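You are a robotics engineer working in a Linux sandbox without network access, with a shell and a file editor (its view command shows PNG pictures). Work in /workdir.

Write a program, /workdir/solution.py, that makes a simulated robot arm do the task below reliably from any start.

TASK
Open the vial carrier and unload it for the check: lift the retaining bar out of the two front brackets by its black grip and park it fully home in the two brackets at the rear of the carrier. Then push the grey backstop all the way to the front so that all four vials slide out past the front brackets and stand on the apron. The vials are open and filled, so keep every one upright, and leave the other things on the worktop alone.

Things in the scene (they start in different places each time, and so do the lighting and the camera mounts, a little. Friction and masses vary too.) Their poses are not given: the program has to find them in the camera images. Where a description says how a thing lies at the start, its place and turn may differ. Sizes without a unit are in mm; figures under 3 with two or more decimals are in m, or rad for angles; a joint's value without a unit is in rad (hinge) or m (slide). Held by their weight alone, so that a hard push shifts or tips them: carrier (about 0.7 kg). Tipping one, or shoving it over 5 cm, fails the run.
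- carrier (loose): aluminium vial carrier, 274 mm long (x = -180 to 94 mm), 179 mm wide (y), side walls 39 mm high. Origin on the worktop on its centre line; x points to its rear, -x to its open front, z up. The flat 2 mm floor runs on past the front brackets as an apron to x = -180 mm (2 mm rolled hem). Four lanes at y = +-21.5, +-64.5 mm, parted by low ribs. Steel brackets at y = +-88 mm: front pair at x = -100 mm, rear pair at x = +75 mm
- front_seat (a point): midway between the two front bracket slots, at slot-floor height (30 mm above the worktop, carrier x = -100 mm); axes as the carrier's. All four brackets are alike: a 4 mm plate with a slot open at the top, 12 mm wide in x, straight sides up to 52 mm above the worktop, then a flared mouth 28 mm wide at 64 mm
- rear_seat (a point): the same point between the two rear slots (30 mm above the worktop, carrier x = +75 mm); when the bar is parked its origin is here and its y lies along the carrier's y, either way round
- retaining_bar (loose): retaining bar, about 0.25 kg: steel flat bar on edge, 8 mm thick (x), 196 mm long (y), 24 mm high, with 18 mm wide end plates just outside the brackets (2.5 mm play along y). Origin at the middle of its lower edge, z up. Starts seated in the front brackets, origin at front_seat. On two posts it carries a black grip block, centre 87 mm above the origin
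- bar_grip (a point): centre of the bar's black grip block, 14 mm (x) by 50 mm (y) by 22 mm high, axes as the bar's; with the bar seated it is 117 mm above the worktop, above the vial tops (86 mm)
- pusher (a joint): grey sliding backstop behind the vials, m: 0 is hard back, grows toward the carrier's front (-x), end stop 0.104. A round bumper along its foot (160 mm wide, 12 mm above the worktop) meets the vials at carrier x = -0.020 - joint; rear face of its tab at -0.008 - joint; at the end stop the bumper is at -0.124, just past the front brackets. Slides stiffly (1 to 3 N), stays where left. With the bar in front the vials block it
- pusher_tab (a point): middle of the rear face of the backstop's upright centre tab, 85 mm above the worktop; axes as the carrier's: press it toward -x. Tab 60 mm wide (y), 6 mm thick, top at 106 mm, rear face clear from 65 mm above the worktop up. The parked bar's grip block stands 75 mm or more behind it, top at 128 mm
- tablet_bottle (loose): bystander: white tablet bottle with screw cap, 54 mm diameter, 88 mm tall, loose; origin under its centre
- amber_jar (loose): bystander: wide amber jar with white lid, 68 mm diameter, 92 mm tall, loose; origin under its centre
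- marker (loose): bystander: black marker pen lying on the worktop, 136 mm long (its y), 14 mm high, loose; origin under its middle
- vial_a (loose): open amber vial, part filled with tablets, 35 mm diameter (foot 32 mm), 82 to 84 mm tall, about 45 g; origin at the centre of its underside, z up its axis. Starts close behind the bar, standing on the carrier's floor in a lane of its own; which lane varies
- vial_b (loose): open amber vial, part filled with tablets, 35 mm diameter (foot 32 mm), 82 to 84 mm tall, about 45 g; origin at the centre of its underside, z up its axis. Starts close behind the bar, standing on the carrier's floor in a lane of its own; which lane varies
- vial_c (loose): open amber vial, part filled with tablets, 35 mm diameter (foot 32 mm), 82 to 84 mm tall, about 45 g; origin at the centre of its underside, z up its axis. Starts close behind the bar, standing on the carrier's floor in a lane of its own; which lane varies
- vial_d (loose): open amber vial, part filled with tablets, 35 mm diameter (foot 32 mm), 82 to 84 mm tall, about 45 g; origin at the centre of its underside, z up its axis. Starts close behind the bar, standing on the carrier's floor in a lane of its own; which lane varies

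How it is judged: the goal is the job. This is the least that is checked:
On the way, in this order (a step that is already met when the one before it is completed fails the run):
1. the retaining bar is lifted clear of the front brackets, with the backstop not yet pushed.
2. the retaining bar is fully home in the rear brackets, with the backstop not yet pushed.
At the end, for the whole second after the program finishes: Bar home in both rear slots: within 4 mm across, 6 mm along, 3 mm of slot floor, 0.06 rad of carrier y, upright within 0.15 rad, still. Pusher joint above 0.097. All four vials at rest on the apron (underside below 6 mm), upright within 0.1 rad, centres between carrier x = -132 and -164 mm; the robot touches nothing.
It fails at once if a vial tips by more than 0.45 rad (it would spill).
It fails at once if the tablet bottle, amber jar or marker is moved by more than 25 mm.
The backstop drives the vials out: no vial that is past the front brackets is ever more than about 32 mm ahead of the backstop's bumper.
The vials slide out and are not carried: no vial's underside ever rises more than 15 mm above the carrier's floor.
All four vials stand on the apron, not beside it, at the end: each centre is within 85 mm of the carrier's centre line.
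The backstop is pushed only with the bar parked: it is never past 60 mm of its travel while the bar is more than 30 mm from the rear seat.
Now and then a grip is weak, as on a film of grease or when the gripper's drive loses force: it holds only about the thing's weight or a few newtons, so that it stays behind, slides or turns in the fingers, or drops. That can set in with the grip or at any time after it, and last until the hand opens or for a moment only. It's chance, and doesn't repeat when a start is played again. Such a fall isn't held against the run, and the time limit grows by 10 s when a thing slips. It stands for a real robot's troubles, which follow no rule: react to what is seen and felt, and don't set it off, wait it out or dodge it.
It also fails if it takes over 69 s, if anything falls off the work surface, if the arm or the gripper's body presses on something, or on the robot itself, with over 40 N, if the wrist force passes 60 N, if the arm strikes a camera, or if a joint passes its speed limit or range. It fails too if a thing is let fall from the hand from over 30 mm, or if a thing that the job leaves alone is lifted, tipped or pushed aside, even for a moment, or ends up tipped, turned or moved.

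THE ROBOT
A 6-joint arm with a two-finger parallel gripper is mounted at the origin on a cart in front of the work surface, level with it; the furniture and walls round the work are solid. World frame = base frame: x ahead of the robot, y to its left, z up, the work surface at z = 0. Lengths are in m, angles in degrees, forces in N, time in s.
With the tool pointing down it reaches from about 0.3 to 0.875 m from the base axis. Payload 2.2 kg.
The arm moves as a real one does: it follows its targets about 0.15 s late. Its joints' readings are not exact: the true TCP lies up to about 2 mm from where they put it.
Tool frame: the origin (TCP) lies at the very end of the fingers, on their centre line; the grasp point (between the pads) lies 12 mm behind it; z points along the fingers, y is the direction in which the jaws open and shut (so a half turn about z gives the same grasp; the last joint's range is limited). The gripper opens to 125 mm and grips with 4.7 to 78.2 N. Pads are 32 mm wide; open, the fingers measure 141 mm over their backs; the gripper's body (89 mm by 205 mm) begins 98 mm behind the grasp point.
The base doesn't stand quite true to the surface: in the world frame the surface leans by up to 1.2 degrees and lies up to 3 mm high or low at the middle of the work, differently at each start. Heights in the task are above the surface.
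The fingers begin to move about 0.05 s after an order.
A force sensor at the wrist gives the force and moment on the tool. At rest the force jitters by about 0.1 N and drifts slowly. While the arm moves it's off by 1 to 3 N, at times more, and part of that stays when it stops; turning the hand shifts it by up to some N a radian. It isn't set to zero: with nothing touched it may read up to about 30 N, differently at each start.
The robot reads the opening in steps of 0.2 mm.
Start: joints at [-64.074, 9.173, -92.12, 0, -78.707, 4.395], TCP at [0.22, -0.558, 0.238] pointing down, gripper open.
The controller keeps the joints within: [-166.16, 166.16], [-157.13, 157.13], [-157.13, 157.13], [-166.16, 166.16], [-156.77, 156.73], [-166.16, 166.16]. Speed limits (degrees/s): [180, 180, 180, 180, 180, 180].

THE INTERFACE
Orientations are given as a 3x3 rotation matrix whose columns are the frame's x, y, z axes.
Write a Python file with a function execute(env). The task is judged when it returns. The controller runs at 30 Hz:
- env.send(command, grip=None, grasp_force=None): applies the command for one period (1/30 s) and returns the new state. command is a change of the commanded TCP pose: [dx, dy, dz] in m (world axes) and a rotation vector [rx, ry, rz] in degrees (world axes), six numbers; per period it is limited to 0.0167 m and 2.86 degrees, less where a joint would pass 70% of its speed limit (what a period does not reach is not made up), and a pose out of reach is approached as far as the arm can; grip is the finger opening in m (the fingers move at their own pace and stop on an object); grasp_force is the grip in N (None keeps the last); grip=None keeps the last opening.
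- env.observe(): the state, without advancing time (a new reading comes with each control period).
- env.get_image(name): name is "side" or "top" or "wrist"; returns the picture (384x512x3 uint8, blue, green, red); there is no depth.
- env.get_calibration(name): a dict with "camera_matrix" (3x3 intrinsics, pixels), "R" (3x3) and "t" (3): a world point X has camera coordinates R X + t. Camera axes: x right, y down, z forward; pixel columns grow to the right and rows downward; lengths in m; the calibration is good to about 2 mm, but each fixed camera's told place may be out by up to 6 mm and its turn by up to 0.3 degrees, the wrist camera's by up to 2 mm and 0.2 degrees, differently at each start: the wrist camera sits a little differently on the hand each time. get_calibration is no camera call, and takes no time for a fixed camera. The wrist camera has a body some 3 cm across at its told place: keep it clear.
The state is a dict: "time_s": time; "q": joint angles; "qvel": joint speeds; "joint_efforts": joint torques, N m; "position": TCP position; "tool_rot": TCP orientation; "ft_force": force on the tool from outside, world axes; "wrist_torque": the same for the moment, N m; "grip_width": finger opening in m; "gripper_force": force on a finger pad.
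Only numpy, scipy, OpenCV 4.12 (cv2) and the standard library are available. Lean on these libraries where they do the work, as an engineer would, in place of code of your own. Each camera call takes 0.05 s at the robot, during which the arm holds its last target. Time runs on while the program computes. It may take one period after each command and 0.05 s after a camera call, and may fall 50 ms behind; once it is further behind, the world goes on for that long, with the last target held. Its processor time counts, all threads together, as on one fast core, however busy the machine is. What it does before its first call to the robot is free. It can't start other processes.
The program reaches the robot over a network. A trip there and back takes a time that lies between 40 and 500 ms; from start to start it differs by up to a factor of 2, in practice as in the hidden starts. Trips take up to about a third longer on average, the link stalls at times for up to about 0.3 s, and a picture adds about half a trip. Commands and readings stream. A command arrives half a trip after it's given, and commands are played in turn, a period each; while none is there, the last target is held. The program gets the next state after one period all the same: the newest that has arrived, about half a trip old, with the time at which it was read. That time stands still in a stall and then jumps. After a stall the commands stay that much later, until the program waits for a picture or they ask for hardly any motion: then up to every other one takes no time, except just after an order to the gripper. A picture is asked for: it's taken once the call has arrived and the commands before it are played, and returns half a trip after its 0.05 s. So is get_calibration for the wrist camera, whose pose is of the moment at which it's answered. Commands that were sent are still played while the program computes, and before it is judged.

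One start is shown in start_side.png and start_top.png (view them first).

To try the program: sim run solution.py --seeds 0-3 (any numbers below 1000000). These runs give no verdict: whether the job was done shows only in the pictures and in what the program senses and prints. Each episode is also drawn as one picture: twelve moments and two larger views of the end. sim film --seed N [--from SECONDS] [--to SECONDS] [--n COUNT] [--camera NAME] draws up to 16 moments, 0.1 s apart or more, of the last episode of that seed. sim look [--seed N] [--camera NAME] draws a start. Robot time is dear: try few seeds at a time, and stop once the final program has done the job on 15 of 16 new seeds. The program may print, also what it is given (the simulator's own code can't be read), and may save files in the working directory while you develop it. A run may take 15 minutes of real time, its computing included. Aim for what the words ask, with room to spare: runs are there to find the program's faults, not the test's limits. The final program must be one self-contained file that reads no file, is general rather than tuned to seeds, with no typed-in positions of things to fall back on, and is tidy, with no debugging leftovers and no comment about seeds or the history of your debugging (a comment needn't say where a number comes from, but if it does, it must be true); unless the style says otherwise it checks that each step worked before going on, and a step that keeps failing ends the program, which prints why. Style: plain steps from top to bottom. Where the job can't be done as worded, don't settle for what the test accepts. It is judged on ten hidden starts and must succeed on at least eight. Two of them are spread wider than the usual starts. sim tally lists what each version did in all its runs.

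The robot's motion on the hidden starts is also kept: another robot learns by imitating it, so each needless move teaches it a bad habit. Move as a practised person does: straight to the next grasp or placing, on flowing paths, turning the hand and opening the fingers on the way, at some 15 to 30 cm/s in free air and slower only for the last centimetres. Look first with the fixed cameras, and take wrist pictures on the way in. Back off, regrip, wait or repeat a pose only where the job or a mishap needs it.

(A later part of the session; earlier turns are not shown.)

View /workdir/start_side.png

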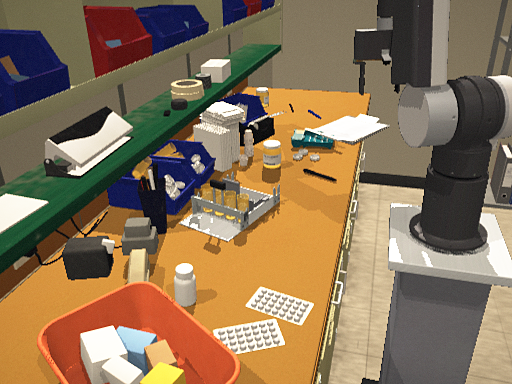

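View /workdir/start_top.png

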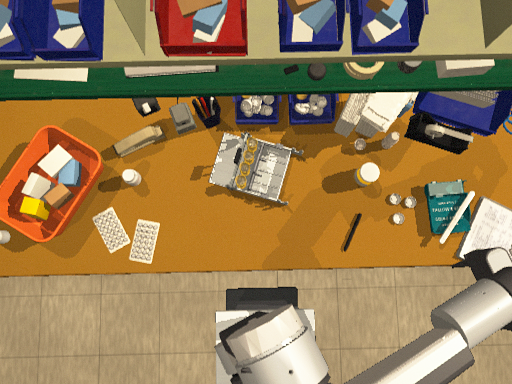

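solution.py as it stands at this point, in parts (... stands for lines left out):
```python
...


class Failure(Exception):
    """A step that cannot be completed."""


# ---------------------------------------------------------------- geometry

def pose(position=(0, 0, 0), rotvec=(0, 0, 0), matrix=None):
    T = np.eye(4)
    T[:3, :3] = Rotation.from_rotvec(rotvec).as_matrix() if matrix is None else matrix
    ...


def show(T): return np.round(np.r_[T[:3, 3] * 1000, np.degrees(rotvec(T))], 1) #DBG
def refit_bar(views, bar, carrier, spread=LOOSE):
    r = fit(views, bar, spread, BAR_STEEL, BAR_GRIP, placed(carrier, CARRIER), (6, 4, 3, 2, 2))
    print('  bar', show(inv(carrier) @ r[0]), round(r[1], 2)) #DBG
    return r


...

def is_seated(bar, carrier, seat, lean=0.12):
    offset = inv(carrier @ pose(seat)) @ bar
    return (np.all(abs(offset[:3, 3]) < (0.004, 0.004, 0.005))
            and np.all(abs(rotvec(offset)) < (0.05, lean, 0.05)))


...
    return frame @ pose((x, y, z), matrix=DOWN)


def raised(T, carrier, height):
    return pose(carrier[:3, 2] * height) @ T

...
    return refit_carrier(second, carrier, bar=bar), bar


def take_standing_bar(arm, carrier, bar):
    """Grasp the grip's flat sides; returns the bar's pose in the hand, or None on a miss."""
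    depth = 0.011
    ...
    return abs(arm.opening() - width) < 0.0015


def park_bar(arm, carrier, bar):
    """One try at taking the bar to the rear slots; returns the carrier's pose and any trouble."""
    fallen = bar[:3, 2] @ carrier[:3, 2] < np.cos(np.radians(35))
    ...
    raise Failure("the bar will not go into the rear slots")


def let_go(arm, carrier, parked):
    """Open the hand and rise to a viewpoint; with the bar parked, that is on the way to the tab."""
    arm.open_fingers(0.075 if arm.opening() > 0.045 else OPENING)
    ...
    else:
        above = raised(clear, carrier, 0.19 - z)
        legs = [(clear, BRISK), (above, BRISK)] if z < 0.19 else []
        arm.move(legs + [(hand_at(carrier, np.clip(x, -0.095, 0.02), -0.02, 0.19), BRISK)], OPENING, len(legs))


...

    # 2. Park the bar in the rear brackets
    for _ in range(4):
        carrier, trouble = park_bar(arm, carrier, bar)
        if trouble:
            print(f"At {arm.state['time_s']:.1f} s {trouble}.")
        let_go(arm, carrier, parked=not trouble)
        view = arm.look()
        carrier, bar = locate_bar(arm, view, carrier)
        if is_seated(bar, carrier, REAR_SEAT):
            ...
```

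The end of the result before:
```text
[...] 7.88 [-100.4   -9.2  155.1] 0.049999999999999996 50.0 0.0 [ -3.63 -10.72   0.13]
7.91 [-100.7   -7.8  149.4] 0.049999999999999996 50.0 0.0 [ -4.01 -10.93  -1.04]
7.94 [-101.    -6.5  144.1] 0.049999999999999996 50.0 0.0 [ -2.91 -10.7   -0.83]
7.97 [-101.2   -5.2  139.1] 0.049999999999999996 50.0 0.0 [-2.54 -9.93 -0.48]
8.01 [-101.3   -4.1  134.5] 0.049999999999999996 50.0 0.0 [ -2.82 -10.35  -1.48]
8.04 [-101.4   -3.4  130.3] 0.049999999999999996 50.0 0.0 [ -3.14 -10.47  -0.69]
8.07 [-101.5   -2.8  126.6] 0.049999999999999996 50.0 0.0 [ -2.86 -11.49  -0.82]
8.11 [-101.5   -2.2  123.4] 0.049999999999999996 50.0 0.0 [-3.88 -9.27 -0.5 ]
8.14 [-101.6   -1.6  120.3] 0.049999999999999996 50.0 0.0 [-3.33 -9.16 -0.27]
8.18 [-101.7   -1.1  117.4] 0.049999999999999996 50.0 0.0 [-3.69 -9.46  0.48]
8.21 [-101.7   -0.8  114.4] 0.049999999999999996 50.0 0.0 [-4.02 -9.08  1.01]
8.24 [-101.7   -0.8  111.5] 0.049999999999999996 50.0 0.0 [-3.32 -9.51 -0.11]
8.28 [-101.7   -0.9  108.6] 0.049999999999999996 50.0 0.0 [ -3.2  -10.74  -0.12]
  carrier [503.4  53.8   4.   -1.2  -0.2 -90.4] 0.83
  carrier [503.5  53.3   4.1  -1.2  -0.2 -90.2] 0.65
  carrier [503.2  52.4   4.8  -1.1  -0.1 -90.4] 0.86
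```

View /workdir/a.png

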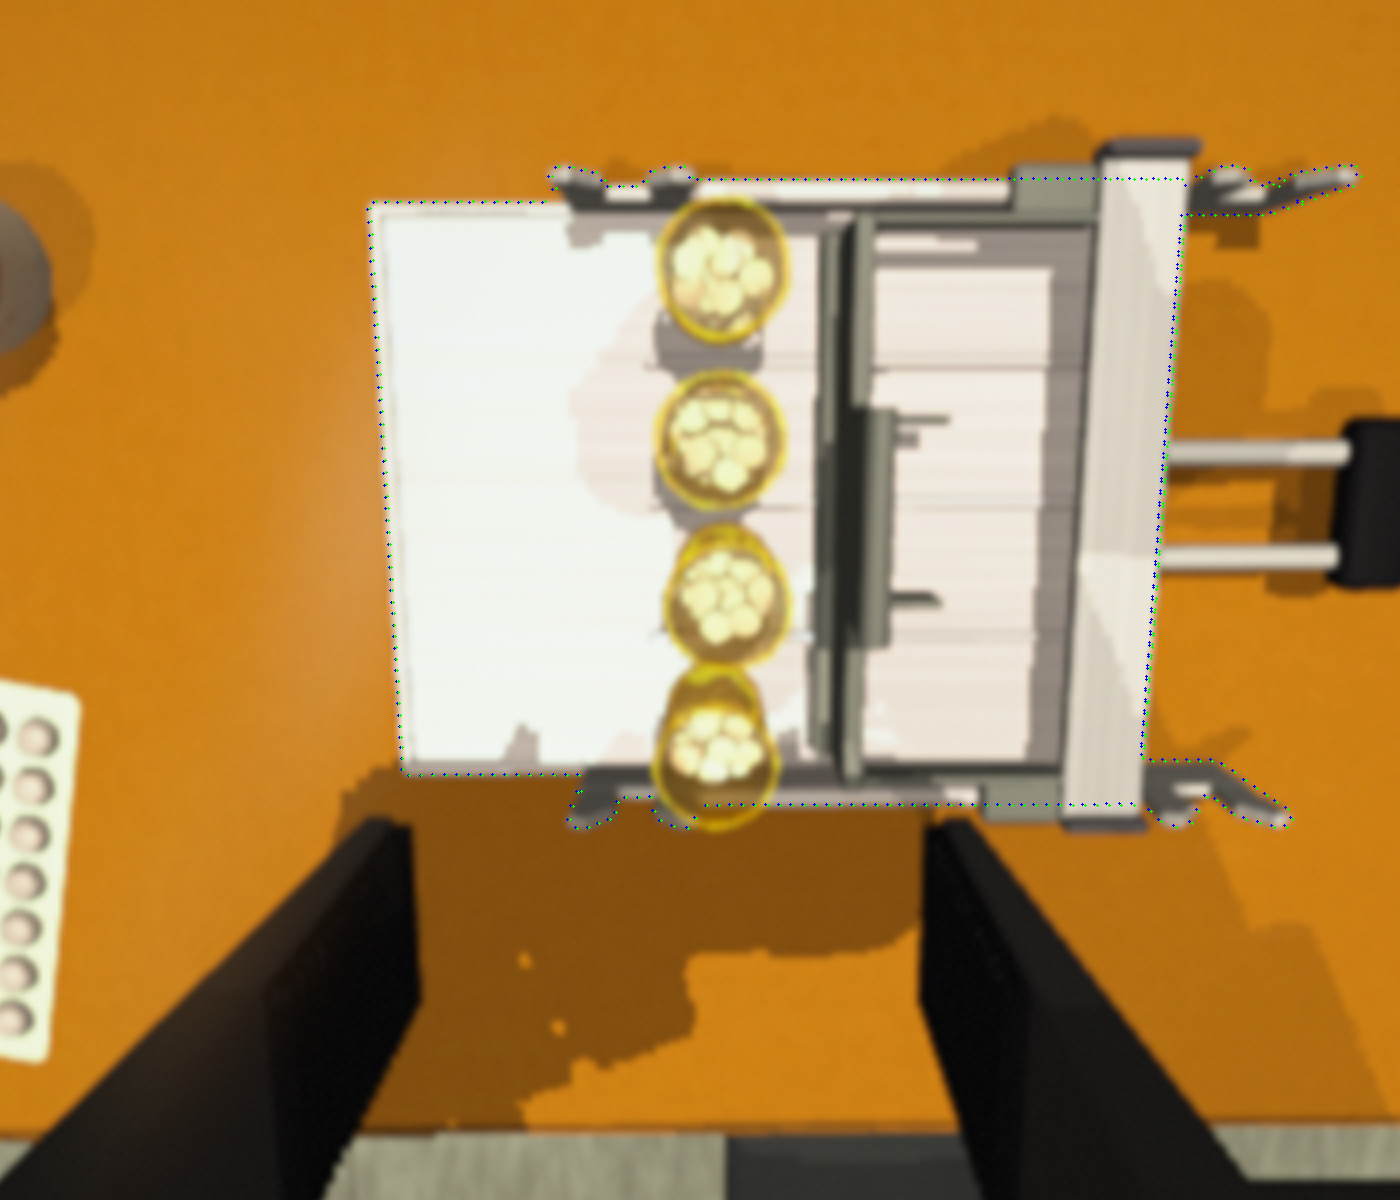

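```bash
cd /workdir; python3 - <<'E'
s=open('solution.py').read()
def rep(a,b):
    global s
    assert a in s,a
    s=s.replace(a,b)
a=s.index('def park_bar');b=s.index('def let_go')
s=s[:a]+'''def carry_bar(arm, carrier, held, width, can_set_back):
    """Lift the bar straight up and take it over the vials and the tab to above the rear brackets."""
    start, rear = arm.target, REAR_SEAT[0]
    x, _, z = in_frame(carrier, start @ held)
    crossing = x < 0.04
    height = CARRY_HEIGHT if crossing else max(HOVER_HEIGHT, z) + 0.02
    # The hand drifts toward the base as a lift starts, so it is aimed a little outward
    outward = pose(0.0015 * start[:3, 3] * (1, 1, 0) / np.hypot(*start[:2, 3])) @ start
    legs = [(raised(outward, carrier, 0.004), 0.05), (raised(outward, carrier, 0.018), 0.08),
            (raised(start, carrier, height - z), BRISK)]
    if crossing:
        legs += [(holding_at(carrier, held, rear - 0.02, height), FAST),
                 (holding_at(carrier, held, rear, height - 0.02), BRISK)]
    else:
        legs += [(holding_at(carrier, held, rear, height), BRISK)]
    legs += [(holding_at(carrier, held, rear, HOVER_HEIGHT), BRISK)]

    def weak_during_lift():
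        travelled = abs(in_frame(carrier, arm.target @ held)[0] - x)
        return can_set_back and travelled < 0.004 and arm.state["gripper_force"] < FIRM / 2

    if arm.move(legs, stop=lambda: arm.has_lost(width) or weak_during_lift()):
        return
    if not arm.has_lost(width):
        rest = min(0.035, np.linalg.norm(in_frame(start, arm.target)))
        lower_bar(arm, carrier, width, [(raised(start, carrier, rest), BRISK), (start, CAREFUL)])
        raise Mishap("the grip went weak, so the bar was set back")
    raise Mishap("the bar slipped out")


def lower_bar(arm, carrier, width, legs):
    """Go down until the legs end or the bar meets something."""
    touched = arm.feels(carrier[:3, 2], 5)
    if not arm.move(legs, stop=lambda: touched() or arm.has_lost(width)):
        arm.ease_off()
    if arm.has_lost(width):
        raise Mishap("the bar slipped out")


def seat_bar(arm, carrier, held, width, swings):
    """Line the bar up by eye and lower it into the rear slots; returns the carrier's pose."""
    rear, floor = REAR_SEAT[[0, 2]]
    for _ in range(4):
        view = arm.look()
        if arm.has_lost(width):
            raise Mishap("the bar slipped out")
        seen = bar_in_hand(view, arm.tool(), held, carrier, swings)
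        carrier = refit_carrier(view, carrier, bar=arm.tool() @ seen)
        slip, swings = inv(held) @ seen, [0.0]
        if np.any(abs(slip[:3, 3]) > (0.004, 0.004, 0.007)) or np.linalg.norm(rotvec(slip)) > 0.05:
            print("The bar has shifted in the fingers; lining it up again.")
            held = seen
        else:
            held = held @ pose(apply(slip, (0, 0, 0.012)) * (1, 1, 0))
            lower_bar(arm, carrier, width, [(holding_at(carrier, held, rear, HOVER_HEIGHT - 0.008), CAREFUL),
                                            (holding_at(carrier, held, rear, floor + 0.004), CAREFUL),
                                            (holding_at(carrier, held, rear, floor - 0.005), CREEP)])
            print('  seat', show(inv(carrier) @ arm.tool() @ held)) #DBG
            if in_frame(carrier, arm.tool() @ held)[2] < SLOT_TOP - 0.004:
                return carrier
            print("The bar caught on a bracket; lifting it to try again.")
        arm.move([(holding_at(carrier, held, rear, HOVER_HEIGHT), CAREFUL)])
    raise Failure("the bar will not go into the rear slots")


def park_bar(arm, carrier, bar):
    """One try at taking the bar to the rear slots; returns the carrier's pose."""
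    if bar[:3, 2] @ carrier[:3, 2] > np.cos(np.radians(35)):
        held = take_standing_bar(arm, carrier, bar)
        carry_bar(arm, carrier, held, GRIP_THICKNESS, can_set_back=True)
        return seat_bar(arm, carrier, held, GRIP_THICKNESS, swings=[0.0])
    held = take_fallen_bar(arm, carrier, bar)
    carry_bar(arm, carrier, held, GRIP_LENGTH, can_set_back=False)
    return seat_bar(arm, carrier, held, GRIP_LENGTH, swings=np.linspace(-0.5, 0.5, 11))


'''+s[b:]
a=s.index('def take_standing_bar');b=s.index('def carry_bar')
s=s[:a]+'''def grasp_bar(arm, carrier, grasp, width, force):
    """Come down along the fingers and close them on something of the given width."""
    near = grasp @ pose((0, 0, -0.035))
    legs = [(near, BRISK), (grasp, 0.1)]
    here, there = in_frame(carrier, arm.target), in_frame(carrier, near)
    if np.linalg.norm((here - there)[:2]) > 0.03:
        legs.insert(0, (raised(near, carrier, max(0.18 - there[2], 0.01)), BRISK))
    arm.grip_force = force
    if not arm.move(legs, width + 0.036, stop=arm.feels(carrier[:3, 2], 12)):
        arm.ease_off()
        raise Mishap("a finger met something on the way to the grip")
    arm.close_fingers(width - SQUEEZE)
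    if abs(arm.opening() - width) > 0.0015:
        raise Mishap("the grasp missed")


def take_standing_bar(arm, carrier, bar):
    """Grasp the grip's flat sides; returns the bar's pose in the hand."""
    depth = 0.011
    if is_seated(bar, carrier, FRONT_SEAT, lean=0.25):
        bar = carrier @ pose(FRONT_SEAT + (0, in_frame(carrier, bar)[1], 0))
        depth = 0.018
    grasp = hand_at(bar, 0, 0, GRIP_HEIGHT - depth)
    grasp_bar(arm, carrier, grasp, GRIP_THICKNESS, FIRM)
    return inv(grasp) @ bar


def take_fallen_bar(arm, carrier, bar):
    """Pinch the grip's ends and swing the bar upright; returns its pose in the hand."""
    up = carrier[:3, 2]
    across = np.cross(bar[:3, 1], up)
    across /= np.linalg.norm(across)
    upright = pose(bar[:3, 3], matrix=np.c_[across, np.cross(up, across), up])
    lean = rotvec(inv(upright) @ bar)[1]
    depth = min(0.012, apply(inv(carrier) @ bar, (0, 0, GRIP_HEIGHT))[2] - 0.002)

    def hand_for(angle, slack):
        """Jaws along the bar, with the camera on the carrier's front side."""
        position = GRIP_HEIGHT * np.array([np.sin(angle), 0, np.cos(angle)]) + (0, 0, slack - depth)
        return upright @ pose(position, matrix=np.diag([-1, 1, -1]))

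    grasp_bar(arm, carrier, hand_for(lean, 0), GRIP_LENGTH, PINCH)
    swing = [(hand_for(lean * (1 - part), 0.008 * part), 0.1) for part in np.linspace(0.2, 1, 5)]
    # Once the grip is off the worktop, the lightest pinch lets the bar turn and hang plumb
    for force, legs in ((PINCH, swing[:1]), (LIGHT, swing[1:] + [(hand_for(0, 0.02), CAREFUL)])):
        arm.grip_force = force
        if not arm.move(legs, stop=lambda: arm.has_lost(GRIP_LENGTH)):
            raise Mishap("the bar slipped out")
    arm.grip_force = FIRM
    return inv(hand_for(0, 0)) @ upright


'''+s[b:]
rep('''    """A step that cannot be completed."""
''','''    """A step that cannot be completed."""


class Mishap(Exception):
    """A try at moving the bar that went wrong and can be repeated."""
''')
rep('''def raised(''','''def holding_at(carrier, held, x, z):
    """The hand pose that has the held bar upright over the carrier's centre line."""
    return carrier @ pose((x, 0, z)) @ inv(held)


def raised(''')
rep('''        carrier, trouble = park_bar(arm, carrier, bar)
        if trouble:
            print(f"At {arm.state['time_s']:.1f} s {trouble}.")
        let_go(arm, carrier, parked=not trouble)
''','''        try:
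            carrier = park_bar(arm, carrier, bar)
            let_go(arm, carrier, parked=True)
        except Mishap as mishap:
            print(f"At {arm.state['time_s']:.1f} s {mishap}.")
            let_go(arm, carrier, parked=False)
''')
rep("np.clip(x, -0.095, 0.02), -0.02, 0.19)","np.clip(x, -0.095, 0.02), 0, 0.19)")
rep('''    return (np.all(abs(offset[:3, 3]) < (0.004, 0.004, 0.005))
''','''    x, y, z = offset[:3, 3]
    return (abs(x) < 0.004 and abs(y) < 0.0045 and -0.008 < z < 0.003
''')
open('dbg.py','w').write(s)
import re
s=''.join(l for l in s.splitlines(True) if '#DBG' not in l)
s=s.replace('''    r = fit(views, bar, spread, BAR_STEEL, BAR_GRIP, placed(carrier, CARRIER), (6, 4, 3, 2, 2))
    return r
''','''    return fit(views, bar, LOOSE, BAR_STEEL, BAR_GRIP, placed(carrier, CARRIER), (6, 4, 3, 2, 2))
''').replace("def refit_bar(views, bar, carrier, spread=LOOSE):",'''def refit_bar(views, bar, carrier):
    """The bar's pose near a guess, and how well it matches."""''')
open('solution.py','w').write(s)
E
cat solution.py; awk 'length>110' solution.py; python3 -m pyflakes solution.py
```

```text
"""Open the vial carrier: park its retaining bar at the rear, then push the vials out.

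Poses are 4x4 matrices and lengths are in metres; the solid models are written in mm.
Things are located by fitting the outlines of these models to edges in the pictures.
"""
import itertools

import cv2
import numpy as np
from scipy.spatial.transform import Rotation

cv2.setNumThreads(1)

RATE = 30.0
FRONT_SEAT = np.array([-0.100, 0.0, 0.030])
REAR_SEAT = np.array([0.075, 0.0, 0.030])
LANES = (-0.0645, -0.0215, 0.0215, 0.0645)
GRIP_HEIGHT = 0.087         # centre of the black grip above the bar's origin
GRIP_THICKNESS, GRIP_LENGTH = 0.014, 0.050
SLOT_TOP = 0.052            # where a slot's straight sides end
TAB_X, TAB_Z = -0.008, 0.085    # the tab's rear face with the backstop hard back
GUIDE_X = 0.043             # middle of the backstop's guide blocks, likewise
TRAVEL = 0.104

CARRY_HEIGHT = 0.135        # of the bar's lower edge; the tab's top is at 0.106
HOVER_HEIGHT = 0.078        # likewise; the brackets' tops are at 0.064
FINGER_BACK = 0.0105        # from the TCP to where a closed finger meets the tab
OPENING = 0.050
SQUEEZE = 0.003             # the fingers are told to close this far into what they hold
TURN_RATE = 1.0             # rad/s
FIRM, PINCH, LIGHT = 20.0, 8.0, 4.7     # grip forces, N
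FAST, BRISK, CAREFUL, CREEP = 0.28, 0.18, 0.07, 0.02    # m/s
DOWN = np.array([[0, 1, 0], [1, 0, 0], [0, 0, -1.0]])   # tool axes with the jaws across the bar

# How far a pose may be from its guess, along and about its own axes
FLAT = (0.02, 0.02, 0.001, 0.001, 0.001, 0.1)
UNKNOWN_PLANE = (0.02, 0.02, 0.004, 0.01, 0.01, 0.1)
ON_WORKTOP = (0.01, 0.01, 0.0003, 0.001, 0.001, 0.1)
LOOSE = (0.006, 0.006, 0.006, 0.06, 0.15, 0.06)
BETWEEN_PADS = (0.004, 0.0005, 0.006, 0.005, 0.06, 0.005)


class Failure(Exception):
    """A step that cannot be completed."""


class Mishap(Exception):
    """A try at moving the bar that went wrong and can be repeated."""


# ---------------------------------------------------------------- geometry

def pose(position=(0, 0, 0), rotvec=(0, 0, 0), matrix=None):
    T = np.eye(4)
    T[:3, :3] = Rotation.from_rotvec(rotvec).as_matrix() if matrix is None else matrix
    T[:3, 3] = position
    return T


def apply(T, points):
    return np.asarray(points) @ T[:3, :3].T + T[:3, 3]


def rotvec(T):
    return Rotation.from_matrix(T[:3, :3]).as_rotvec()


inv = np.linalg.inv


def box(x, y, z):
    return np.array(list(itertools.product(x, y, z))) / 1000


def carrier_model():
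    solids = [box((-180, 50), (-89.6, 89.6), (0, 4)),       # floor and apron
              box((-88, 56), (-90.8, 90.8), (0, 36.5)),     # side walls
              box((50, 60), (-88, 88), (0, 24))]            # rear wall
    for side in (1, -1):
        y = (86 * side, 90 * side)
        for x in (-100, 75):                                # brackets
            solids.append(box((x - 18, x + 18), y, (0, 30)))
            for k in (1, -1):
                prong = [(6, 30), (18, 30), (18.5, 60.6), (14, 64), (6, 52)]
                solids.append(np.array([(x + k * u, v, z) for u, z in prong for v in y]) / 1000)
    return solids


def finger_model(opening):
    half = opening * 500
    return [np.vstack([box((-15, 15), (k * half, k * (half + 7)), (0,)),
                       box((-15, 15), (k * half, k * (half + 11)), (-50,))]) for k in (1, -1)]


def hand_model(opening):
    """What the hand hides from the wrist camera."""
    half = opening * 500
    return [box((-45, 16), (-100, 100), (-100, -110))] + [
        np.vstack([box((-16, 16), (k * half, k * (half + 7)), (0,)),
                   box((-16, 16), (k * half, k * (half + 15)), (-100,))]) for k in (1, -1)]


CARRIER = carrier_model()
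BAR_STEEL = [box((-4, 4), (-98, 98), (0, 24)),
             box((-9, 9), (92.5, 97.7), (1, 24)), box((-9, 9), (-97.7, -92.5), (1, 24))]
BAR_GRIP = [np.vstack([box((-6.9, 6.9), (-21.5, 21.5), (79.5, 94.5)),      # a block with rounded edges
                       box((-3.7, 3.7), (-24.8, 24.8), (79.5, 94.5)),
                       box((-3.7, 3.7), (-21.5, 21.5), (76.2, 97.8))])]


# ---------------------------------------------------------------- vision

def sample(plane, uv):
    uv = np.asarray(uv, np.float32)
    return cv2.remap(plane, uv[..., 0], uv[..., 1], cv2.INTER_LINEAR,
                     borderMode=cv2.BORDER_REPLICATE)


class View:
    """A picture and the camera that took it."""

    def __init__(self, image, camera_matrix, camera_pose, hand=()):
        self.image = image
        self.K = np.asarray(camera_matrix)
        self.to_camera = inv(camera_pose)
        blue, green, red = cv2.split(image.astype(np.float32))
        self.value = np.maximum(np.maximum(blue, green), red)
        self.orange = (red - blue) / (self.value + 8)
        self.grey = blue - 0.1 * red        # near zero on the worktop, lit or in shadow
        self.hidden = self.cover(hand)

    def project(self, points):
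        q = apply(self.to_camera, points) @ self.K.T
        return q[..., :2] / q[..., 2:]

    def cover(self, solids):
        """The pixels that the solids cover, with a pixel to spare."""
        mask = np.zeros(self.value.shape, np.uint8)
        for corners in solids:
            cv2.fillConvexPoly(mask, cv2.convexHull(np.int32(self.project(corners) * 16)), 1, shift=4)
        return cv2.dilate(mask, np.ones((3, 3)))

    def outline(self, T, solids, others):
        """Points on the solids' silhouette, off the other things, and their image normals."""
        height, width = self.value.shape
        mask = np.zeros((2 * height, 2 * width), np.uint8)
        points, normals = [], []
        for k, corners in enumerate([apply(T, s) for s in solids] + list(others)):
            uv = self.project(corners)
            hull = cv2.convexHull(uv.astype(np.float32), returnPoints=False)[:, 0]
            cv2.fillConvexPoly(mask, np.int32(uv[hull] * 32 + 8), 1, shift=4)
            if k >= len(solids):
                continue
            sides = np.roll(uv[hull], -1, 0) - uv[hull]
            lengths = np.hypot(*sides.T)
            counts = (lengths / 3 + 0.3).astype(int)
            side = np.repeat(np.arange(len(hull)), counts)
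            along = (np.arange(len(side)) - (counts.cumsum() - counts)[side] + 0.5) / counts[side]
            start, end = solids[k][hull[side]], solids[k][np.roll(hull, -1)[side]]
            points.append(start + along[:, None] * (end - start))
            normals.append(sides[side, ::-1] * (1, -1) / lengths[side, None])
        points, normals = np.vstack(points), np.vstack(normals)
        uv = self.project(apply(T, points))
        free = ((uv > 3) & (uv < (width - 4, height - 4))).all(1)
        if free.any():
            free &= ~sample(mask, [(uv + normals * d) * 2 + 0.5 for d in (1.2, 2.5)]).any(0)
            free &= sample(self.hidden, [uv])[0] == 0
        return points[free], normals[free]

    def edges(self, uv, normals, reach, black):
        """Distance along each normal to the nearest edge, and whether there is one.

        The edge is from black to lighter, or else from grey metal to the orange worktop.
        """
        steps = np.arange(-reach - 2, reach + 2.1, 0.5)
        rays = uv[:, None] + steps[:, None] * normals[:, None]
        value = sample(self.value, rays)
        if black:
            profile = -value
            valid = (value[:, :-8] < 80) & (value[:, 8:] > 1.3 * value[:, :-8] + 12)
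        else:
            profile, orange = sample(self.grey, rays), sample(self.orange, rays)
            valid = (orange[:, 8:] > 0.55) & (orange[:, 1:-7] < 0.45) & (value[:, 1:-7] > 40)
        fall = profile[:, 3:-5] - profile[:, 5:-3]
        before, peak, after = fall[:, :-2], fall[:, 1:-1], fall[:, 2:]
        valid = valid[:, 1:-1] & (peak > before) & (peak >= after) & (peak > 5)
        offsets = steps[5:-5] + 0.25 * (before - after) / np.minimum(before - 2 * peak + after, -1e-3)
        nearest = np.where(valid, abs(offsets), np.inf).argmin(1)
        return offsets[np.arange(len(uv)), nearest], valid.any(1)


def fit(views, guess, spread, metal=(), black=(), others=(), reaches=(10, 6, 4, 2, 2)):
    """Refine a pose; also returns the share of the outline that lies on edges.

    spread is the guess's uncertainty along and about its own axes, and reaches are the
    distances in pixels over which edges are sought, round by round.
    """
    def moved(x):
        return guess @ pose(x[:3], x[3:])

    x, stiffness = np.zeros(6), 1 / np.square(spread)
    for reach in reaches:
        T, nudged = moved(x), [moved(x + d) for d in np.eye(6) * 1e-5]
        rows, offsets, total = [], [], 0
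        for view, (solids, is_black) in itertools.product(views, ((metal, False), (black, True))):
            if not solids:
                continue
            points, normals = view.outline(T, solids, () if is_black else others)
            if not len(points):
                continue
            uv = view.project(apply(T, points))
            offset, found = view.edges(uv, normals, reach, is_black)
            slopes = [((view.project(apply(N, points)) - uv) * normals).sum(1) for N in nudged]
            rows.append(np.transpose(slopes)[found] / 1e-5)
            offsets.append(offset[found])
            total += len(points)
        if not total:
            return guess, 0.0
        J, offsets, step = np.vstack(rows), np.concatenate(offsets), np.zeros(6)
        for _ in range(5):
            weights = 1 / (1 + ((offsets - J @ step) * 4 / reach) ** 2)
            step = np.linalg.solve(J.T @ (J * weights[:, None]) + np.diag(stiffness),
                                   J.T @ (weights * offsets) - stiffness * x)
        x += step
    return moved(x), np.sum(abs(offsets - J @ step) < 1) / total


def placed(T, solids):
    return [apply(T, s) for s in solids]


def camera_pose(calibration):
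    return inv(pose(calibration["t"], matrix=calibration["R"]))


def fixed_view(env, name):
    calibration = env.get_calibration(name)
    return View(env.get_image(name), calibration["camera_matrix"], camera_pose(calibration))


def find_carrier(view):
    """Search the top picture for a grey rectangle on the worktop with the black grip above it."""
    cell, middle = 0.006, -0.062
    x, y = np.meshgrid(np.arange(0.25, 0.9, cell), np.arange(-0.6, 0.6, cell))
    floor = view.project(np.dstack([x, y, np.full_like(x, 0.005)]))
    saturation = 1 - view.image.min(2) / (view.value + 1)
    metal = sample(np.clip((0.55 - saturation) * 4, 0, 1) * (view.value > 60), floor)
    worktop = sample(np.clip((view.orange - 0.3) * 3, 0, 1), floor)
    above = view.project(np.dstack([x, y, np.full_like(x, 0.122)]))
    black = np.clip((110 - sample(view.value, above)) / 60, 0, 1)
    u, v = np.meshgrid(*[np.arange(-31, 32) * cell] * 2)
    candidates = []
    for yaw in np.radians(np.arange(-180, 180, 5)):
        along = u * np.cos(yaw) + v * np.sin(yaw) + middle
        across = abs(v * np.cos(yaw) - u * np.sin(yaw))
        body = (along > -0.18) & (along < 0.056) & (across < 0.09)
        margin = (along > -0.20) & (along < 0.076) & (across < 0.115) & ~body
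        grip = (abs(along - FRONT_SEAT[0]) < 0.008) & (across < 0.025)
        score = sum(cv2.filter2D(plane, -1, region / region.sum(), borderType=cv2.BORDER_CONSTANT)
                    for plane, region in ((metal, body), (worktop, margin), (0.4 * black, grip)))
        at = np.unravel_index(score.argmax(), score.shape)
        candidates.append((score[at], pose((x[at], y[at], 0), (0, 0, yaw)) @ pose((-middle, 0, 0))))
    fits = []
    for _, guess in sorted(candidates, key=lambda candidate: -candidate[0])[:8]:
        fits.append(fit([view], guess, FLAT, CARRIER, reaches=(4, 3, 2, 2)))
        if fits[-1][1] > 0.8:
            break
    carrier, match = max(fits, key=lambda result: result[1])
    if match < 0.5:
        raise Failure("the carrier is not in the top picture")
    return carrier


def refit_carrier(view, carrier, spread=ON_WORKTOP, bar=None):
    """The carrier's pose in a wrist picture; the bar, if given, is only masked out."""
    others = () if bar is None else placed(bar, BAR_STEEL)
    seen, match = fit([view], carrier, spread, CARRIER, others=others)
    if match < 0.3:
        raise Failure("the carrier is not where expected in the wrist picture")
    return seen


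def refit_bar(views, bar, carrier):
    """The bar's pose near a guess, and how well it matches."""
    return fit(views, bar, LOOSE, BAR_STEEL, BAR_GRIP, placed(carrier, CARRIER), (6, 4, 3, 2, 2))


def search_bar(views, carrier):
    """Find a dropped bar by its black grip and by metal that is not part of the carrier."""
    evidence, blackness = [], []
    for view in views:
        seen = view.hidden == 0
        seen[[0, -1]] = seen[:, [0, -1]] = False
        black = np.clip((110 - view.value) / 80, 0, 1) * np.clip((0.65 - view.orange) * 6, 0, 1) * seen
        worktop = np.clip((view.orange - 0.3) * 3, 0, 1) * seen
        stray = (1 - worktop) * seen * (1 - view.cover(placed(carrier, CARRIER)))
        blackness.append(cv2.blur(black, (7, 21)))
        evidence += [(view, 2.0 * black, box((-4, 4), (-21, 0, 21), (80, 94))),             # grip
                     (view, -0.7 * black, box((0,), (-33, 33), (87,))),                     # beside it
                     (view, stray - worktop, box((-6, 6), (-95.5, 95.5), (5, 20))),         # end plates
                     (view, -0.7 * stray, box((0,), (-103, 103), (12,))),                   # beyond them
                     (view, 0.7 * (stray - worktop), box((0,), (-80, -40, 0, 40, 80), (4, 20))),
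                     (view, 0.3 * (stray - worktop), box((0,), (-15, 15), (40, 60)))]       # posts

    def poses(guesses):
        """A guess is the grip's x, y, z and the bar's yaw, lean and roll, in the carrier's frame."""
        turns = Rotation.from_euler("ZYX", guesses[:, 3:]).as_matrix()
        return guesses[:, :3] - turns[:, :, 2] * GRIP_HEIGHT, turns

    def score(guesses):
        origins, turns = poses(guesses)
        support = np.where((origins[:, 0] > -0.11) & (origins[:, 0] < 0.085), 0.025, 0.0)
        total = -5.0 * ((origins[:, 2] < support) | (origins[:, 2] > 0.09) | (guesses[:, 2] < 0.004))
        for view, plane, points in evidence:
            in_carrier = points @ turns.transpose(0, 2, 1) + origins[:, None]
            total += sample(plane, view.project(apply(carrier, in_carrier))).mean(1)
        return total

    random = np.random.default_rng(0)
    grips = random.uniform((-0.3, -0.04, 0.005), (0.25, 0.04, 0.16), (300, 200, 3))
    dark = sum(sample(plane, view.project(apply(carrier, grips))) for view, plane in zip(views, blackness))
    grips = np.repeat(grips.reshape(-1, 3)[np.argsort(-dark.ravel())[:1000]], 25, 0)
    count = len(grips)
    guesses = np.c_[grips, random.normal(0, 0.1, count), random.uniform(-2.4, 2.4, count), np.zeros(count)]
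    guesses = guesses[np.argsort(-score(guesses))[:300]]
    for scale in np.geomspace(1, 0.15, 14):
< truncated lines 327-430 >
...inalg.norm((knots[-1] - knots[-2]).reshape(2, 3), axis=1)
            times.append(times[-1] + max(shift / speed, turn / TURN_RATE, 1e-3))
        window = np.hanning(13)[1:-1]
        ticks = np.arange(1 - len(window), times[-1] * RATE + len(window)) / RATE
        path = [np.convolve(np.interp(ticks, times, axis), window / window.sum(), "valid")
                for axis in np.transpose(knots)]
        for tick, point in enumerate(np.transpose(path)[1:]):
            turn = Rotation.from_rotvec(point[3:]).as_matrix()
            due = max(tick - len(window) // 2, 0) / RATE >= times[grip_from]
            self.step(pose(point[:3], matrix=turn @ start[:3, :3]), grip if due else None)
            if stop and stop():
                return False
        return True

    def ease_off(self):
        """After a contact, draw the target back to where the hand really is."""
        goal = self.tool()[:3, 3]
        for point in np.linspace(self.target[:3, 3], goal, 4)[1:]:
            self.step(pose(point, matrix=self.target[:3, :3]))

    def wait_for(self, done, grip=None, timeout=1.5):
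        """Hold still until done() accepts a state read 0.1 s before the newest one."""
        history = [self.state]
        for _ in range(int(timeout * RATE)):
            self.step(self.target, grip)
            earlier = [s for s in history if s["time_s"] < self.state["time_s"] - 0.09]
            if earlier and done(earlier[-1]):
                return
            history.append(self.state)

    def settle(self):
        self.wait_for(lambda s: np.linalg.norm(s["position"] - self.state["position"]) < 0.0012
                      and np.linalg.norm(self.target[:3, 3] - self.state["position"]) < 0.015)

    def close_fingers(self, opening):
        before = self.opening()
        self.wait_for(lambda s: s["grip_width"] - self.opening() < 0.0005
                      and self.opening() < before - 0.002, opening)

    def open_fingers(self, opening):
        self.wait_for(lambda _: self.opening() > opening - 0.012, opening)

    def view(self, image):
        return View(image, self.K, self.tool() @ self.mount,
                    placed(self.tool(), hand_model(self.opening())))

    def look(self):
        self.settle()
        image = self.env.get_image("wrist")
        self.state = self.env.observe()
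        return self.view(image)

    def calibrate(self, view):
        """At rest in free air: correct the tracked target, and the camera mount by the fingers."""
        self.target = self.tool()
        unmasked = View(view.image, self.K, self.target @ self.mount)
        seen, match = fit([unmasked], self.target, (0.003, 0.003, 0.001, 0.003, 0.003, 0.003),
                          black=finger_model(self.opening()), reaches=(6, 4, 2, 2))
        if match > 0.2:
            self.mount = pose((0, -(inv(self.target) @ seen)[1, 3], 0)) @ self.mount
        return self.view(view.image)


def hand_at(frame, x, y, z):
    return frame @ pose((x, y, z), matrix=DOWN)


def holding_at(carrier, held, x, z):
    """The hand pose that has the held bar upright over the carrier's centre line."""
    return carrier @ pose((x, 0, z)) @ inv(held)


def raised(T, carrier, height):
    return pose(carrier[:3, 2] * height) @ T


def in_frame(frame, T):
    """The position of T in a frame."""
    return (inv(frame) @ T)[:3, 3]


# ---------------------------------------------------------------- the steps

def locate_bar(arm, view, carrier):
    """The carrier and the bar: in a pair of slots, or else sought from a second viewpoint too."""
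    rear_first = in_frame(carrier, arm.target)[0] > 0
    for seat in (REAR_SEAT, FRONT_SEAT) if rear_first else (FRONT_SEAT, REAR_SEAT):
        guess = carrier @ pose(seat)
        refitted = refit_carrier(view, carrier, bar=guess)
        bar, match = refit_bar([view], refitted @ pose(seat), refitted)
        if match > 0.5 and is_seated(bar, refitted, seat, lean=0.25):
            return refitted, bar
    print("The bar is in neither pair of slots; looking for it.")
    x = 0.03 if in_frame(carrier, arm.target)[0] < -0.04 else -0.08
    arm.move([(raised(arm.target, carrier, 0.04), BRISK), (hand_at(carrier, x, -0.05, 0.24), BRISK)], 0.08)
    second = arm.look()
    carrier = refit_carrier(second, refitted)
    bar, match = search_bar([view, second], carrier)
    if match < 0.4:
        raise Failure("the bar is lost from sight")
    return refit_carrier(second, carrier, bar=bar), bar


def grasp_bar(arm, carrier, grasp, width, force):
    """Come down along the fingers and close them on something of the given width."""
    near = grasp @ pose((0, 0, -0.035))
    legs = [(near, BRISK), (grasp, 0.1)]
    here, there = in_frame(carrier, arm.target), in_frame(carrier, near)
    if np.linalg.norm((here - there)[:2]) > 0.03:
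        legs.insert(0, (raised(near, carrier, max(0.18 - there[2], 0.01)), BRISK))
    arm.grip_force = force
    if not arm.move(legs, width + 0.036, stop=arm.feels(carrier[:3, 2], 12)):
        arm.ease_off()
        raise Mishap("a finger met something on the way to the grip")
    arm.close_fingers(width - SQUEEZE)
    if abs(arm.opening() - width) > 0.0015:
        raise Mishap("the grasp missed")


def take_standing_bar(arm, carrier, bar):
    """Grasp the grip's flat sides; returns the bar's pose in the hand."""
    depth = 0.011
    if is_seated(bar, carrier, FRONT_SEAT, lean=0.25):
        bar = carrier @ pose(FRONT_SEAT + (0, in_frame(carrier, bar)[1], 0))
        depth = 0.018
    grasp = hand_at(bar, 0, 0, GRIP_HEIGHT - depth)
    grasp_bar(arm, carrier, grasp, GRIP_THICKNESS, FIRM)
    return inv(grasp) @ bar


def take_fallen_bar(arm, carrier, bar):
    """Pinch the grip's ends and swing the bar upright; returns its pose in the hand."""
    up = carrier[:3, 2]
    across = np.cross(bar[:3, 1], up)
    across /= np.linalg.norm(across)
    upright = pose(bar[:3, 3], matrix=np.c_[across, np.cross(up, across), up])
    lean = rotvec(inv(upright) @ bar)[1]
    depth = min(0.012, apply(inv(carrier) @ bar, (0, 0, GRIP_HEIGHT))[2] - 0.002)

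    def hand_for(angle, slack):
        """Jaws along the bar, with the camera on the carrier's front side."""
        position = GRIP_HEIGHT * np.array([np.sin(angle), 0, np.cos(angle)]) + (0, 0, slack - depth)
        return upright @ pose(position, matrix=np.diag([-1, 1, -1]))

    grasp_bar(arm, carrier, hand_for(lean, 0), GRIP_LENGTH, PINCH)
    swing = [(hand_for(lean * (1 - part), 0.008 * part), 0.1) for part in np.linspace(0.2, 1, 5)]
    # Once the grip is off the worktop, the lightest pinch lets the bar turn and hang plumb
    for force, legs in ((PINCH, swing[:1]), (LIGHT, swing[1:] + [(hand_for(0, 0.02), CAREFUL)])):
        arm.grip_force = force
        if not arm.move(legs, stop=lambda: arm.has_lost(GRIP_LENGTH)):
            raise Mishap("the bar slipped out")
    arm.grip_force = FIRM
    return inv(hand_for(0, 0)) @ upright


def carry_bar(arm, carrier, held, width, can_set_back):
    """Lift the bar straight up and take it over the vials and the tab to above the rear brackets."""
    start, rear = arm.target, REAR_SEAT[0]
    x, _, z = in_frame(carrier, start @ held)
    crossing = x < 0.04
    height = CARRY_HEIGHT if crossing else max(HOVER_HEIGHT, z) + 0.02
    # The hand drifts toward the base as a lift starts, so it is aimed a little outward
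    outward = pose(0.0015 * start[:3, 3] * (1, 1, 0) / np.hypot(*start[:2, 3])) @ start
    legs = [(raised(outward, carrier, 0.004), 0.05), (raised(outward, carrier, 0.018), 0.08),
            (raised(start, carrier, height - z), BRISK)]
    if crossing:
        legs += [(holding_at(carrier, held, rear - 0.02, height), FAST),
                 (holding_at(carrier, held, rear, height - 0.02), BRISK)]
    else:
        legs += [(holding_at(carrier, held, rear, height), BRISK)]
    legs += [(holding_at(carrier, held, rear, HOVER_HEIGHT), BRISK)]

    def weak_during_lift():
        travelled = abs(in_frame(carrier, arm.target @ held)[0] - x)
        return can_set_back and travelled < 0.004 and arm.state["gripper_force"] < FIRM / 2

    if arm.move(legs, stop=lambda: arm.has_lost(width) or weak_during_lift()):
        return
    if not arm.has_lost(width):
        rest = min(0.035, np.linalg.norm(in_frame(start, arm.target)))
        lower_bar(arm, carrier, width, [(raised(start, carrier, rest), BRISK), (start, CAREFUL)])
        raise Mishap("the grip went weak, so the bar was set back")
    raise Mishap("the bar slipped out")


def lower_bar(arm, carrier, width, legs):
    """Go down until the legs end or the bar meets something."""
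    touched = arm.feels(carrier[:3, 2], 5)
    if not arm.move(legs, stop=lambda: touched() or arm.has_lost(width)):
        arm.ease_off()
    if arm.has_lost(width):
        raise Mishap("the bar slipped out")


def seat_bar(arm, carrier, held, width, swings):
    """Line the bar up by eye and lower it into the rear slots; returns the carrier's pose."""
    rear, floor = REAR_SEAT[[0, 2]]
    for _ in range(4):
        view = arm.look()
        if arm.has_lost(width):
            raise Mishap("the bar slipped out")
        seen = bar_in_hand(view, arm.tool(), held, carrier, swings)
        carrier = refit_carrier(view, carrier, bar=arm.tool() @ seen)
        slip, swings = inv(held) @ seen, [0.0]
        if np.any(abs(slip[:3, 3]) > (0.004, 0.004, 0.007)) or np.linalg.norm(rotvec(slip)) > 0.05:
            print("The bar has shifted in the fingers; lining it up again.")
            held = seen
        else:
            held = held @ pose(apply(slip, (0, 0, 0.012)) * (1, 1, 0))
            lower_bar(arm, carrier, width, [(holding_at(carrier, held, rear, HOVER_HEIGHT - 0.008), CAREFUL),
                                            (holding_at(carrier, held, rear, floor + 0.004), CAREFUL),
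                                            (holding_at(carrier, held, rear, floor - 0.005), CREEP)])
            if in_frame(carrier, arm.tool() @ held)[2] < SLOT_TOP - 0.004:
                return carrier
            print("The bar caught on a bracket; lifting it to try again.")
        arm.move([(holding_at(carrier, held, rear, HOVER_HEIGHT), CAREFUL)])
    raise Failure("the bar will not go into the rear slots")


def park_bar(arm, carrier, bar):
    """One try at taking the bar to the rear slots; returns the carrier's pose."""
    if bar[:3, 2] @ carrier[:3, 2] > np.cos(np.radians(35)):
        held = take_standing_bar(arm, carrier, bar)
        carry_bar(arm, carrier, held, GRIP_THICKNESS, can_set_back=True)
        return seat_bar(arm, carrier, held, GRIP_THICKNESS, swings=[0.0])
    held = take_fallen_bar(arm, carrier, bar)
    carry_bar(arm, carrier, held, GRIP_LENGTH, can_set_back=False)
    return seat_bar(arm, carrier, held, GRIP_LENGTH, swings=np.linspace(-0.5, 0.5, 11))


def let_go(arm, carrier, parked):
    """Open the hand and rise to a viewpoint; with the bar parked, that is on the way to the tab."""
    arm.open_fingers(0.075 if arm.opening() > 0.045 else OPENING)
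    clear = arm.target @ pose((0, 0, -0.05))
    x, _, z = in_frame(carrier, clear)
    if parked:
        arm.move([(clear, BRISK), (hand_at(carrier, 0.02, 0, 0.15), BRISK)], 0.0, grip_from=1)
    else:
        above = raised(clear, carrier, 0.19 - z)
        legs = [(clear, BRISK), (above, BRISK)] if z < 0.19 else []
        arm.move(legs + [(hand_at(carrier, np.clip(x, -0.095, 0.02), 0, 0.19), BRISK)], OPENING, len(legs))


def push_backstop(arm, carrier, travel):
    """Push the tab to its end stop with the back of the closed fingers, and draw back."""
    start, end = TAB_X + FINGER_BACK - travel, TAB_X + FINGER_BACK - TRAVEL
    behind = min(start + 0.015, 0.02)
    here = in_frame(carrier, arm.target)
    legs = [(hand_at(carrier, behind, 0, TAB_Z + 0.003), BRISK),
            (hand_at(carrier, min(end + 0.005, start), 0, TAB_Z), CAREFUL), (hand_at(carrier, end, 0, TAB_Z), CREEP)]
    if abs(here[0] - behind) > 0.04 or here[2] > 0.17:
        legs.insert(0, (hand_at(carrier, behind, 0, 0.15), BRISK))
    blocked = [arm.feels(carrier[:3, axis], 15) for axis in (0, 2)]
    if arm.move(legs, 0.0, stop=lambda: any(test() for test in blocked)):
        arm.settle()
    else:
        arm.ease_off()
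    x = in_frame(carrier, arm.target)[0]
    arm.move([(hand_at(carrier, x + 0.008, 0, TAB_Z + 0.005), CAREFUL),
              (hand_at(carrier, x + 0.025, 0, 0.15), BRISK)])


def do_job(env):
    arm = Arm(env)

    # 1. Find the carrier from above, and look closer on the way to the grip
    carrier = find_carrier(fixed_view(env, "top"))
    arm.move([(hand_at(carrier, -0.05, 0, 0.21), FAST), (hand_at(carrier, -0.095, 0, 0.16), BRISK)], OPENING)
    view = arm.calibrate(arm.look())
    carrier = refit_carrier(view, carrier, UNKNOWN_PLANE, carrier @ pose(FRONT_SEAT))
    carrier, bar = locate_bar(arm, view, carrier)

    # 2. Park the bar in the rear brackets
    for _ in range(4):
        try:
            carrier = park_bar(arm, carrier, bar)
            let_go(arm, carrier, parked=True)
        except Mishap as mishap:
            print(f"At {arm.state['time_s']:.1f} s {mishap}.")
            let_go(arm, carrier, parked=False)
        view = arm.look()
        carrier, bar = locate_bar(arm, view, carrier)
        if is_seated(bar, carrier, REAR_SEAT):
            break
    else:
        raise Failure("the bar is still not home in the rear brackets")
    if len(find_vials(view, carrier)) < 4:
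        raise Failure("a vial is not standing in its lane")

    # 3. Push the backstop to the front
    before, travel = carrier, 0.0
    for _ in range(3):
        push_backstop(arm, carrier, max(travel, 0))
        view = arm.look()
        carrier = refit_carrier(view, carrier, bar=bar)
        travel = backstop_travel(view, carrier)
        shoved = np.linalg.norm(in_frame(before, carrier))
        if travel > TRAVEL - 0.004:
            break
        if shoved > 0.02:
            raise Failure("the carrier slides instead of the backstop")
    else:
        raise Failure("the backstop does not reach its end stop")

    # 4. Check the result in the last picture
    bar, _ = refit_bar([view], carrier @ pose(REAR_SEAT), carrier)
    vials = find_vials(view, carrier)
    if not is_seated(bar, carrier, REAR_SEAT):
        raise Failure("the bar has left its seat")
    if np.sum((vials > -0.164) & (vials < -0.132)) < 4:
        raise Failure("not all four vials are seen standing on the apron")
    print(f"Done: bar {np.round((in_frame(carrier, bar) - REAR_SEAT) * 1000, 1)} mm from its seat, "
          f"backstop at {travel * 1000:.0f} mm, vials at x = {np.round(vials * 1000)} mm, "
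          f"carrier moved {shoved * 1000:.1f} mm by the push.")


def execute(env):
    try:
        do_job(env)
    except Failure as failure:
        print(f"Stopped: {failure}.")
            (hand_at(carrier, min(end + 0.005, start), 0, TAB_Z), CAREFUL), (hand_at(carrier, end, 0, TAB_Z), CREEP)]
```

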